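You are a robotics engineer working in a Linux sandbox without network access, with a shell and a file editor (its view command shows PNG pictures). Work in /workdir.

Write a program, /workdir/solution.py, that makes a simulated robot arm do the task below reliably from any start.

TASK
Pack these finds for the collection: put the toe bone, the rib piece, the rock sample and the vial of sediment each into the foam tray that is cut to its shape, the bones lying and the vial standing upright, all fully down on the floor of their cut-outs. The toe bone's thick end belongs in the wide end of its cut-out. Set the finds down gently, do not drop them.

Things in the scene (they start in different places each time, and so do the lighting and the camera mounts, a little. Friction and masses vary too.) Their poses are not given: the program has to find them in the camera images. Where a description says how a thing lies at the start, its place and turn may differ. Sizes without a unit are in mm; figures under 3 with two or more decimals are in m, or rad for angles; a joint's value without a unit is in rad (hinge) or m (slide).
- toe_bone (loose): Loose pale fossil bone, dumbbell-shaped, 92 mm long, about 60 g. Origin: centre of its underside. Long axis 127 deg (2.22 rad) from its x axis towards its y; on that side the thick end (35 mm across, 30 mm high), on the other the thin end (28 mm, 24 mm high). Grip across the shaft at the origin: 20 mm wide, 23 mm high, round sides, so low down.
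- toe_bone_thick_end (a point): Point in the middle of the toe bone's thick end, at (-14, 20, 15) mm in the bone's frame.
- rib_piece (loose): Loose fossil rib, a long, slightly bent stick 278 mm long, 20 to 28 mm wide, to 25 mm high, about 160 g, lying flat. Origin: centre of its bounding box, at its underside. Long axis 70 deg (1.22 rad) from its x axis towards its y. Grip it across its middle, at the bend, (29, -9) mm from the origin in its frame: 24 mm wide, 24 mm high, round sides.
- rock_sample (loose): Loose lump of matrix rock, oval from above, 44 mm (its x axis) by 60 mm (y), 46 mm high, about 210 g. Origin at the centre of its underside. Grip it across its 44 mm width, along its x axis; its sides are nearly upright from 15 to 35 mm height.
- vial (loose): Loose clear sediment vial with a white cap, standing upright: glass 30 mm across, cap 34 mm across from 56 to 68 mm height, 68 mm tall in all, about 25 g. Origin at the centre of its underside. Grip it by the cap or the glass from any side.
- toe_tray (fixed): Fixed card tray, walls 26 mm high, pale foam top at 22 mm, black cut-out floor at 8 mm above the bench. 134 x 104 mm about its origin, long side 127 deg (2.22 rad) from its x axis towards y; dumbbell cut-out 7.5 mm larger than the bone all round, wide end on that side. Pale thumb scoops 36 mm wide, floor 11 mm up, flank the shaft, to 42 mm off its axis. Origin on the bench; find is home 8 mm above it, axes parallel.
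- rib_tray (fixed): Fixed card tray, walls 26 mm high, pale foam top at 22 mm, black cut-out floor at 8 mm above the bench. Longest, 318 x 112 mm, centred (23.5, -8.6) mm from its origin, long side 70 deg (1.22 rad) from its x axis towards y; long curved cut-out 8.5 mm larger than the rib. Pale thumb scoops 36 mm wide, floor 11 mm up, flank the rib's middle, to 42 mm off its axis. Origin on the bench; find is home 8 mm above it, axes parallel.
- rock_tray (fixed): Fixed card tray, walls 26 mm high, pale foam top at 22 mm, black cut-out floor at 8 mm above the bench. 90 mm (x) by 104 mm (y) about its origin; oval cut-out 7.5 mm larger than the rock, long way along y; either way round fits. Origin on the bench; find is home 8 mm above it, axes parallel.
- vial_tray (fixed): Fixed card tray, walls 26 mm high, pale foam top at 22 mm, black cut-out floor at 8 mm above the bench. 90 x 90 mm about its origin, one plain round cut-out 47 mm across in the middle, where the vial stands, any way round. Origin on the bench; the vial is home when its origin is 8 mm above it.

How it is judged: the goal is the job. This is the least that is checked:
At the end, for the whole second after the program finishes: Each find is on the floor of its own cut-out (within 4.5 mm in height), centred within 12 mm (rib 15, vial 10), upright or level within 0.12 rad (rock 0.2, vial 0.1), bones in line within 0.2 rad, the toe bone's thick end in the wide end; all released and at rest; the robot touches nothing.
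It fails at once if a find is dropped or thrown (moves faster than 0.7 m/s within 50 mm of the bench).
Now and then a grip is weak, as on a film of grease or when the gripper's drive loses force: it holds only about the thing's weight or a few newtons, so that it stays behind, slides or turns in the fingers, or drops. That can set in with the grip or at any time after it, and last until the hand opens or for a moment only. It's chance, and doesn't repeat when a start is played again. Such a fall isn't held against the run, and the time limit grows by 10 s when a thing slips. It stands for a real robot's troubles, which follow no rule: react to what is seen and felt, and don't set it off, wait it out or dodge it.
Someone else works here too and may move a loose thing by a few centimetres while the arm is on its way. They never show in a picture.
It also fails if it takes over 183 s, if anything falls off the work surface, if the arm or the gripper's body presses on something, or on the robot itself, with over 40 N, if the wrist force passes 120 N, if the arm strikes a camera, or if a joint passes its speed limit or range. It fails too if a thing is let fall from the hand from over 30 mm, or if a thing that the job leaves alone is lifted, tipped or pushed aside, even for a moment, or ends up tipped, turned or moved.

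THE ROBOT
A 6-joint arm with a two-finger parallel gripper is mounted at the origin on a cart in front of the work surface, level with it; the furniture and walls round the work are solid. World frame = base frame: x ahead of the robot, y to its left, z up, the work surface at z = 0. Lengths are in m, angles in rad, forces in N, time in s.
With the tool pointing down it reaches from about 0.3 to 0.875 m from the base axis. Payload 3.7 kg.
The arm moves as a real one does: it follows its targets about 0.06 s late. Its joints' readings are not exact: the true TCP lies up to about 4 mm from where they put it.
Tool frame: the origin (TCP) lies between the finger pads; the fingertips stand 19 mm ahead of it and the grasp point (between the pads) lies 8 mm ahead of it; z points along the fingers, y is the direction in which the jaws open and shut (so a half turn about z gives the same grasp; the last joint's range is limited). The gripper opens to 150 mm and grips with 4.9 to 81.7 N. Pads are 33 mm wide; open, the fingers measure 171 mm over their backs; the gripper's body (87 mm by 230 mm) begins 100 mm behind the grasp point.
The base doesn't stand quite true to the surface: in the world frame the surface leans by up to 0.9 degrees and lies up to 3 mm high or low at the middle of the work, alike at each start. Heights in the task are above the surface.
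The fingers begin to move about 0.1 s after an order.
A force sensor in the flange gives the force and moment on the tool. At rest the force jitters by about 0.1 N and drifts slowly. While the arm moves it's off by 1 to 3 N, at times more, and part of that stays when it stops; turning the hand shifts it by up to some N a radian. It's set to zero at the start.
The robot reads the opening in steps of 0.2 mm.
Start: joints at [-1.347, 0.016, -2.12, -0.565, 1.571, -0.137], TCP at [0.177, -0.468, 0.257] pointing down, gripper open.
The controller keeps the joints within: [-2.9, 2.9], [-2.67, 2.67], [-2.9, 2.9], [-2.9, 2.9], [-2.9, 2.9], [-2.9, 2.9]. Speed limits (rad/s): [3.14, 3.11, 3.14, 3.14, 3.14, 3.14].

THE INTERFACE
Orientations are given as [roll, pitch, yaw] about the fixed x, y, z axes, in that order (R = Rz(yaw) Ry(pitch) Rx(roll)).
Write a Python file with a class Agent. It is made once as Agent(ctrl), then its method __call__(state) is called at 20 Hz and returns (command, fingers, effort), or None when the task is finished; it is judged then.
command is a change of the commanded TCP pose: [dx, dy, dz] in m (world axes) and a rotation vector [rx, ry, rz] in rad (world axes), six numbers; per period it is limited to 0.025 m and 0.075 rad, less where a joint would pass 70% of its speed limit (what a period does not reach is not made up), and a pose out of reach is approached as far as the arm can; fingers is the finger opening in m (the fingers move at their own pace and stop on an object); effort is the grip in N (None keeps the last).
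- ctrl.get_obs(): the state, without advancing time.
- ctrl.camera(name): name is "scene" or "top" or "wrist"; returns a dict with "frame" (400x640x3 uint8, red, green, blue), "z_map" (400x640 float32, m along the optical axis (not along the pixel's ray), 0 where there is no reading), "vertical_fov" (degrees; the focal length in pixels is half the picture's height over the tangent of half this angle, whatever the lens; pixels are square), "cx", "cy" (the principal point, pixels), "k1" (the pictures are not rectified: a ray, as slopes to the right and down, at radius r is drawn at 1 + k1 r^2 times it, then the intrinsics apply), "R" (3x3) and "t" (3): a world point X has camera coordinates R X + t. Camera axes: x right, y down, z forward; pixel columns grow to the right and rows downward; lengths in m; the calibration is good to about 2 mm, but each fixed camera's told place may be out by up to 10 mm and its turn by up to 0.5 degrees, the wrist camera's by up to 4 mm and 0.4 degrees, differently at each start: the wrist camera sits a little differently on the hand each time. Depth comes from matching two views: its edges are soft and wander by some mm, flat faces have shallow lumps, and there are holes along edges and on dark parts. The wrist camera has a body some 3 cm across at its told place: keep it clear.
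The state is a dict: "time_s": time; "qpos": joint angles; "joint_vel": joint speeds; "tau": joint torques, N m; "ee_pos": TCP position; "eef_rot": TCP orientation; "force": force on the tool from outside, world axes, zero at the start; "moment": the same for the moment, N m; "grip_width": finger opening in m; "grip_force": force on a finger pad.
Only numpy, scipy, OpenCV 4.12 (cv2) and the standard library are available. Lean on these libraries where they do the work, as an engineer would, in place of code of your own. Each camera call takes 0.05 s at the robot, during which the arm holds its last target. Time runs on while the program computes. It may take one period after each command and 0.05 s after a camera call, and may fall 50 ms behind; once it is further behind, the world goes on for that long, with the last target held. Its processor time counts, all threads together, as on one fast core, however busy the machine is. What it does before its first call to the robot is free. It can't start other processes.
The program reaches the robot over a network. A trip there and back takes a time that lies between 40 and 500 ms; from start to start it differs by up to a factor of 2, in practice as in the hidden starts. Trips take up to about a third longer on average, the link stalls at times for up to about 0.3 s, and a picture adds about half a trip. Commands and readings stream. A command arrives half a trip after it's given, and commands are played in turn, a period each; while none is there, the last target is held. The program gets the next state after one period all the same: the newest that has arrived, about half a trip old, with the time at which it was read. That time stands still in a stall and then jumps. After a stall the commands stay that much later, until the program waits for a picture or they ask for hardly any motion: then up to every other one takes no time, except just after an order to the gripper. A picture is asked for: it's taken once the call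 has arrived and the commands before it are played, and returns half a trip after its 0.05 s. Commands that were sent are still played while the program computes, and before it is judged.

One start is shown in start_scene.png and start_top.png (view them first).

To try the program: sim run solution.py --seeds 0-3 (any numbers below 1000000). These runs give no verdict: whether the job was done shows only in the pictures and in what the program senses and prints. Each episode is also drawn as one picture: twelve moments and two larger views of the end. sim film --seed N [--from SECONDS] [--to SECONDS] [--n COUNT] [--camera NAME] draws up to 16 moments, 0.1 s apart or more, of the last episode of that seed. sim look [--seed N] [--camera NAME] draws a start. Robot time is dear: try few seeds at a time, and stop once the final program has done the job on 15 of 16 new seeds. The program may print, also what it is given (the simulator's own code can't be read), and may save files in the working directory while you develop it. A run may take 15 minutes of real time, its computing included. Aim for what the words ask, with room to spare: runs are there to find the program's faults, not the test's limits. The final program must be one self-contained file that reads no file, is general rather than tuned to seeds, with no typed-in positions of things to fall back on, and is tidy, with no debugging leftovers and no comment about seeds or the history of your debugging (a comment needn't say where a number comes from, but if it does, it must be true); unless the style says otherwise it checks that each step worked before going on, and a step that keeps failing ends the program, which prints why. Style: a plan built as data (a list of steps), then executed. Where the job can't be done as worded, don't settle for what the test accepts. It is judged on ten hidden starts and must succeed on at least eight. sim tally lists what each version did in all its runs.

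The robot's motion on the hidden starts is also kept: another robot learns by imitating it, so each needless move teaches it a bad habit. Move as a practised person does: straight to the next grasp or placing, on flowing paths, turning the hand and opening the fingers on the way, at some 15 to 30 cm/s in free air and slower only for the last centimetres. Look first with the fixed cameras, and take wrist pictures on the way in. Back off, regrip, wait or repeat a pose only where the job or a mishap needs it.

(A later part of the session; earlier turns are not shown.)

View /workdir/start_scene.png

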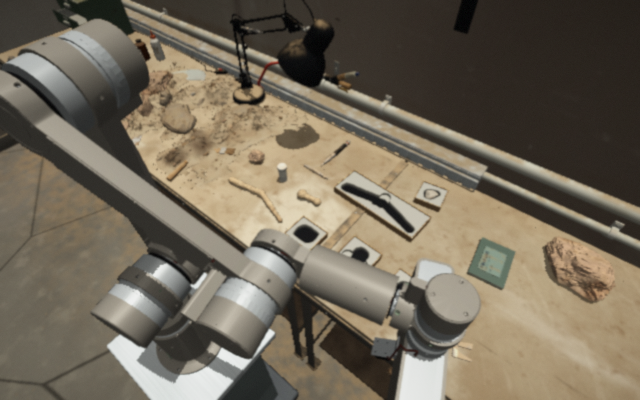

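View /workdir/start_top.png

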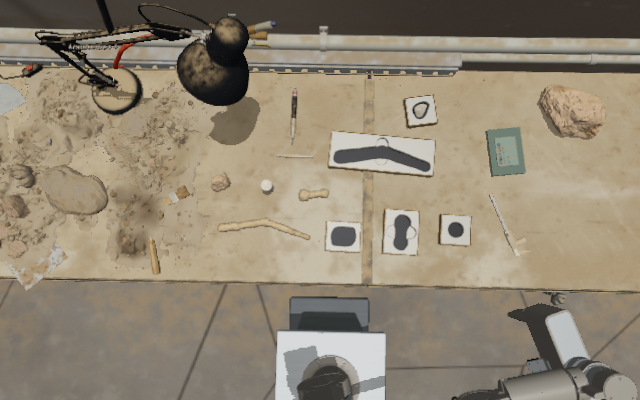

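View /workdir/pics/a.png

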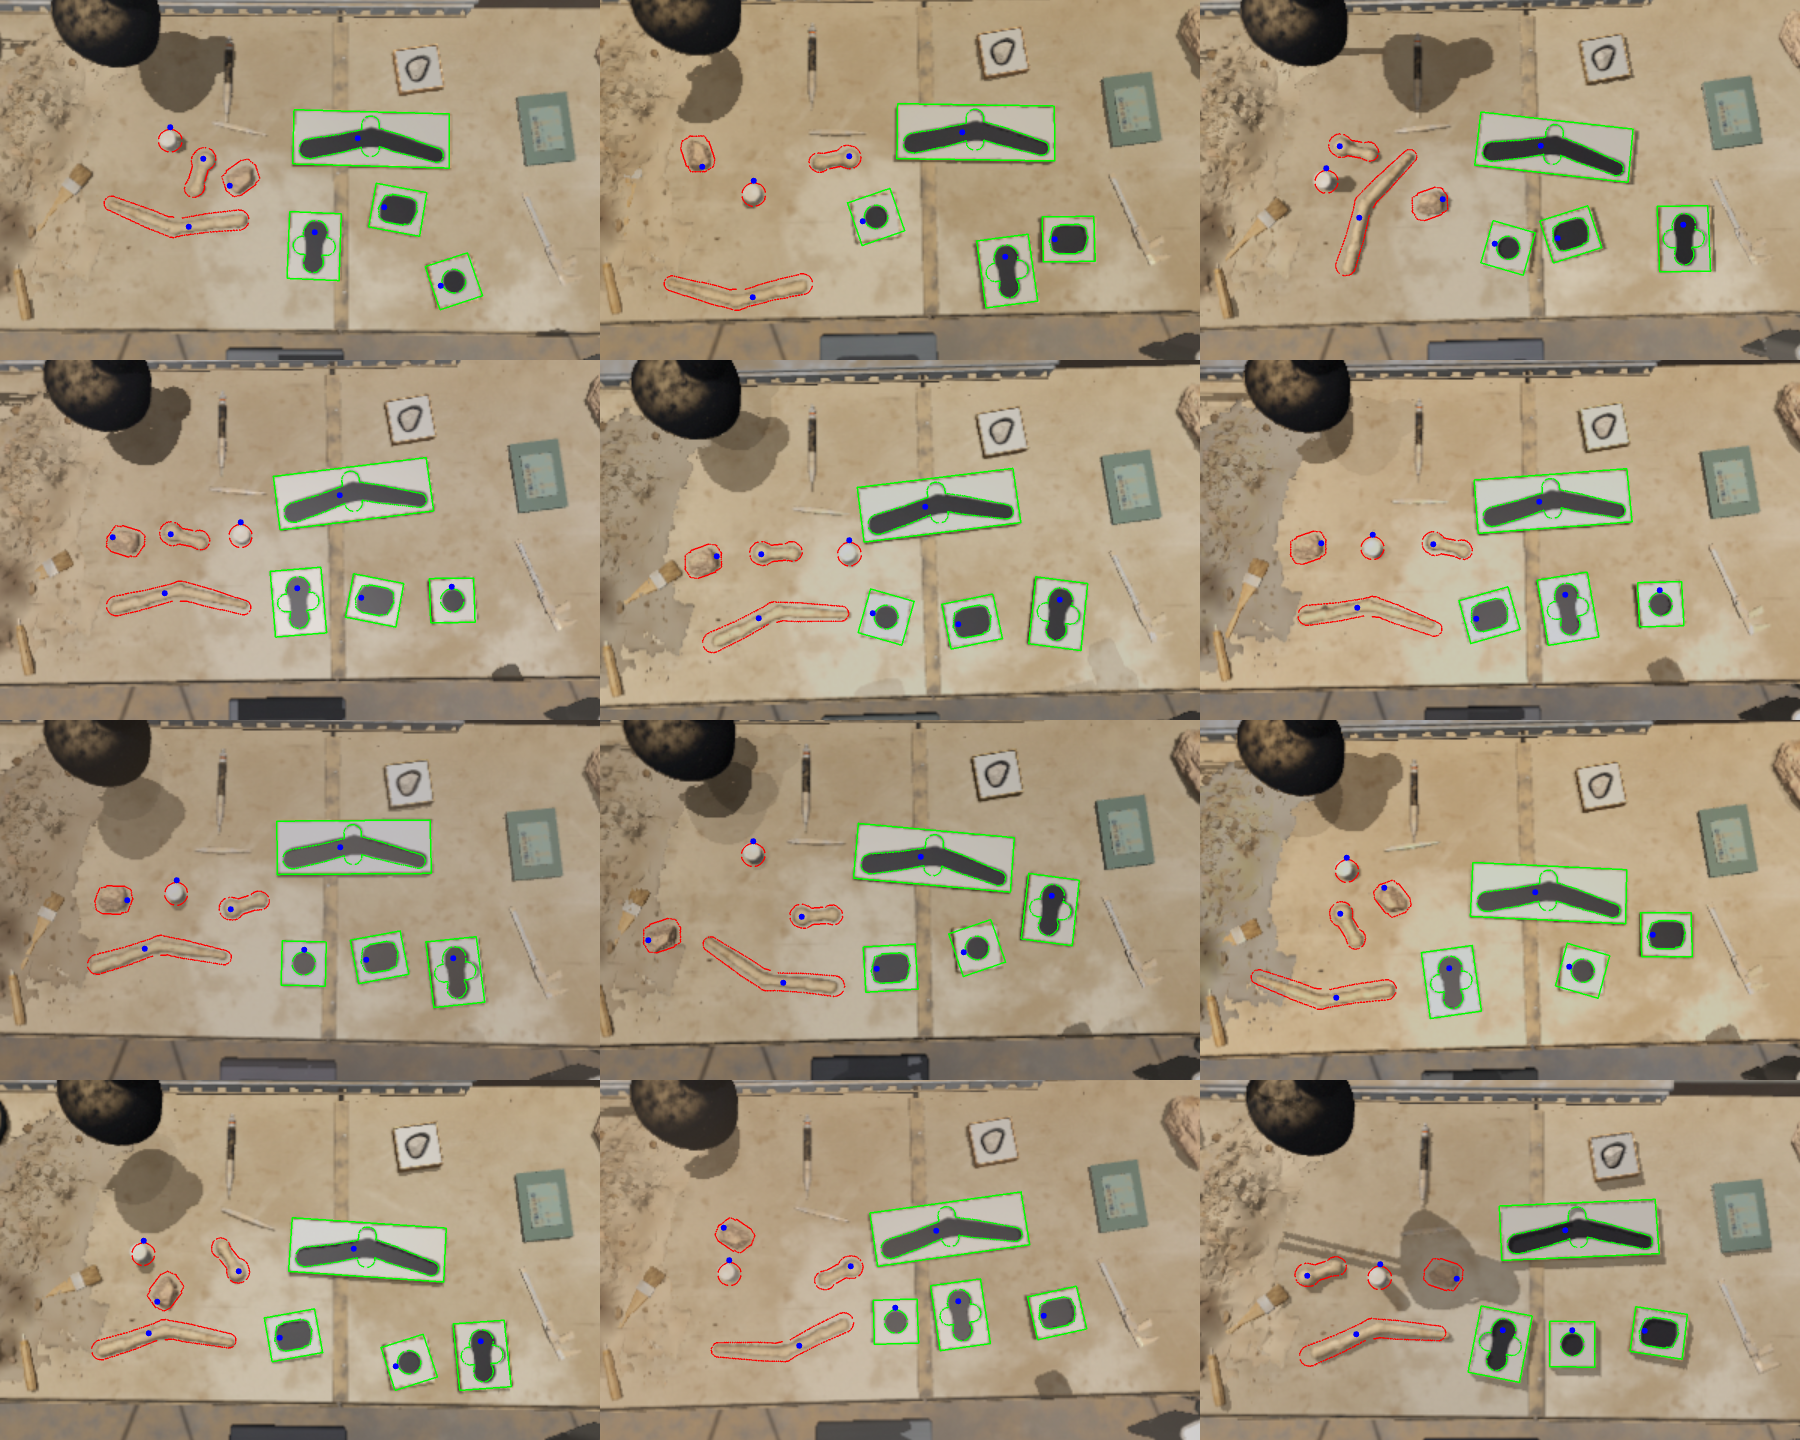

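```bash
cd /workdir; cat solution.py devtail.py > dev.py; time sim run dev.py --seeds 0-2
```

```text
seed 0: ran (13.8 s, 1.31 s of it while the program computed)
  peaks (forces smoothed over 0.04 s; joint_speed as a share of its limit): {'wrist_N': 17.21, 'joint_speed': 0.51}
  printed:
      5.8 sight rib piece 0.13 0.5 [497.191 225.87    0.      0.     -0.     -1.666] [-6.809 -6.13   0.     0.     0.     0.009]
      7.5 grip rib piece 24.74 41.33 [ 1.028  0.117  0.526  0.001  0.001 -0.   ]
     10.9 tray rib piece [ 674.126 -166.717    0.       0.      -0.       1.547] [-6.27  -1.372  0.     0.     0.     0.003]
     10.9 held6 rib piece 0.42 410 [ 0.778 -1.132 -1.261 -0.064  0.022 -0.046]
     10.9 held3 rib piece 2.09 407 [-0.227 -0.084 -0.     0.    -0.    -0.   ]
     10.9 along rib piece 0.01 -0.0
     12.3 touch rib piece 10.64 [ 1.516 -0.133 10.48  -0.003  0.001  0.001]
    12.3 s, lower rib piece: it caught on the foam
    Stopped: it caught on the foam
    key 0.02499 cpu [1.85, 0.16, 0.11]
seed 1: ran (45.43 s, 1.12 s of it while the program computed)
  peaks (forces smoothed over 0.04 s; joint_speed as a share of its limit): {'wrist_N': 11.22, 'joint_speed': 0.52}
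  printed:
      5.5 sight rib piece 0.32 0.45 [334.311 280.354   0.      0.     -0.     -1.595] [  6.311 -11.646   0.      0.      0.     -0.024]
      7.2 grip rib piece 24.96 41.88 [ 0.988  0.241  0.363 -0.001 -0.001 -0.   ]
     10.6 tray rib piece [ 655.818 -201.714    0.       0.      -0.       1.535] [  5.807 -13.455   0.      0.      0.     -0.004]
     10.6 held6 rib piece 0.39 415 [ 0.515  1.386  0.676  0.051 -0.02  -0.036]
     10.6 held3 rib piece 0.47 415 [ 0.683  0.556 -0.     0.     0.    -0.037]
     10.6 along rib piece -0.77 0.04
     13.5 touch rib piece -0.2 [ 1.011 -0.522 -0.241  0.002 -0.001 -0.   ]
     14.2 home rib piece 0.39 427 -0.06 [ 0.479 -0.573  8.155  0.019 -0.003 -0.004]
     16.3 sight toe bone 0.11 0.42 [606.438  81.372   0.      0.     -0.     -1.426] [  6.438 -14.628   0.      0.      0.     -0.06 ]
     17.9 grip toe bone 24.96 27.6 [ 0.119 -0.578 -0.034  0.    -0.    -0.001]
     20.4 tray toe bone [ 376.595 -256.123    0.       0.      -0.       0.103] [  6.503 -13.624   0.      0.      0.     -0.007]
     20.4 held6 toe bone 0.4 415 [ 0.256  0.003  0.187  0.015 -0.019 -0.012]
     20.4 held3 toe bone 0.53 415 [ 0.334 -0.38   0.     0.     0.    -0.01 ]
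     20.4 along toe bone 0.25 0.01
     22.6 touch toe bone -0.13 [ 0.186 -0.243 -0.174 -0.    -0.    -0.   ]
     23.2 home toe bone 0.4 406 -0.06 [-0.05  -0.123  8.268  0.013 -0.002  0.003]
     26.3 sight vial 0.16 0.45 [540. 244.   0.   0.  -0.   0.] [  8. -16.   0.   0.   0.   0.]
     28.0 grip vial 32.98 15.0 [ 0.47   0.396  0.13  -0.    -0.001  0.   ]
     29.9 tray vial [489.225   2.99    0.      0.     -0.      1.682] [  6.481 -13.58    0.      0.      0.     -0.203]
     29.9 held6 vial 0.2 442 [-1.869 -0.729  1.185  0.003 -0.001 -0.003]
     29.9 held3 vial 1.17 442 [ 0.044 -0.004  0.     0.    -0.     0.   ]
     31.8 touch vial 0.04 [ 0.392 -0.02   0.047 -0.001 -0.001  0.   ]
     32.4 home vial 0.18 463 -0.06 [ 0.305  1.776  8.636  0.006 -0.001 -1.671]
     35.0 sight rock sample 0.09 0.36 [622.352 357.303   0.      0.     -0.     -2.966] [  6.352 -14.697   0.      0.      0.     -0.138]
     36.6 grip rock sample 42.53 29.91 [ 0.497 -0.119 -0.095  0.    -0.    -0.001]
     40.5 tray rock sample [ 436.866 -381.13     0.       0.      -0.       1.515] [  5.725 -13.453   0.      0.      0.     -0.05 ]
     40.5 held6 rock sample 0.36 428 [-0.459  0.078  0.315  0.006 -0.008  0.005]
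     40.5 held3 rock sample 0.43 428 [-0.72  -0.023  0.    -0.    -0.     0.008]
     42.5 touch rock sample 0.12 [-0.155 -1.499  0.087 -0.001  0.002 -0.002]
     43.1 home rock sample 0.34 426 -0.07 [-2.161 -0.568  8.211  0.003 -0.021 -3.133]
    All four finds are packed.
    key 0.02189 cpu [1.75, 0.19, 0.11, 0.06, 0.11, 0.11, 0.05, 0.08, 0.09, 0.06, 0.1, 0.09, 0.04]
seed 2: ran (9.96 s, 0.97 s of it while the program computed)
  peaks (forces smoothed over 0.04 s; joint_speed as a share of its limit): {'wrist_N': 4.4, 'joint_speed': 0.24}; upsets: ['toe_bone was moved 19 mm at 5.6 s']
  printed:
      5.9 sight rock sample 0.08 0.34 [529.122 107.317   0.      0.     -0.     -1.383] [-6.878 -4.683  0.     0.     0.    -0.127]
      7.5 grip rock sample 42.32 30.05 [ 0.842  0.404  0.438 -0.002  0.     0.001]
    8.3 s, carry rock sample: it slipped out of the fingers
    Stopped: it slipped out of the fingers
    key 0.02920 cpu [1.73, 0.08]
seed 0 drawn, picture: /workdir/pics/film_17_0.png
seed 1 drawn, picture: /workdir/pics/film_17_1.png
seed 2 drawn, picture: /workdir/pics/film_17_2.png
3 run

real	2m26.417s
user	0m0.056s
sys	0m0.005s
```

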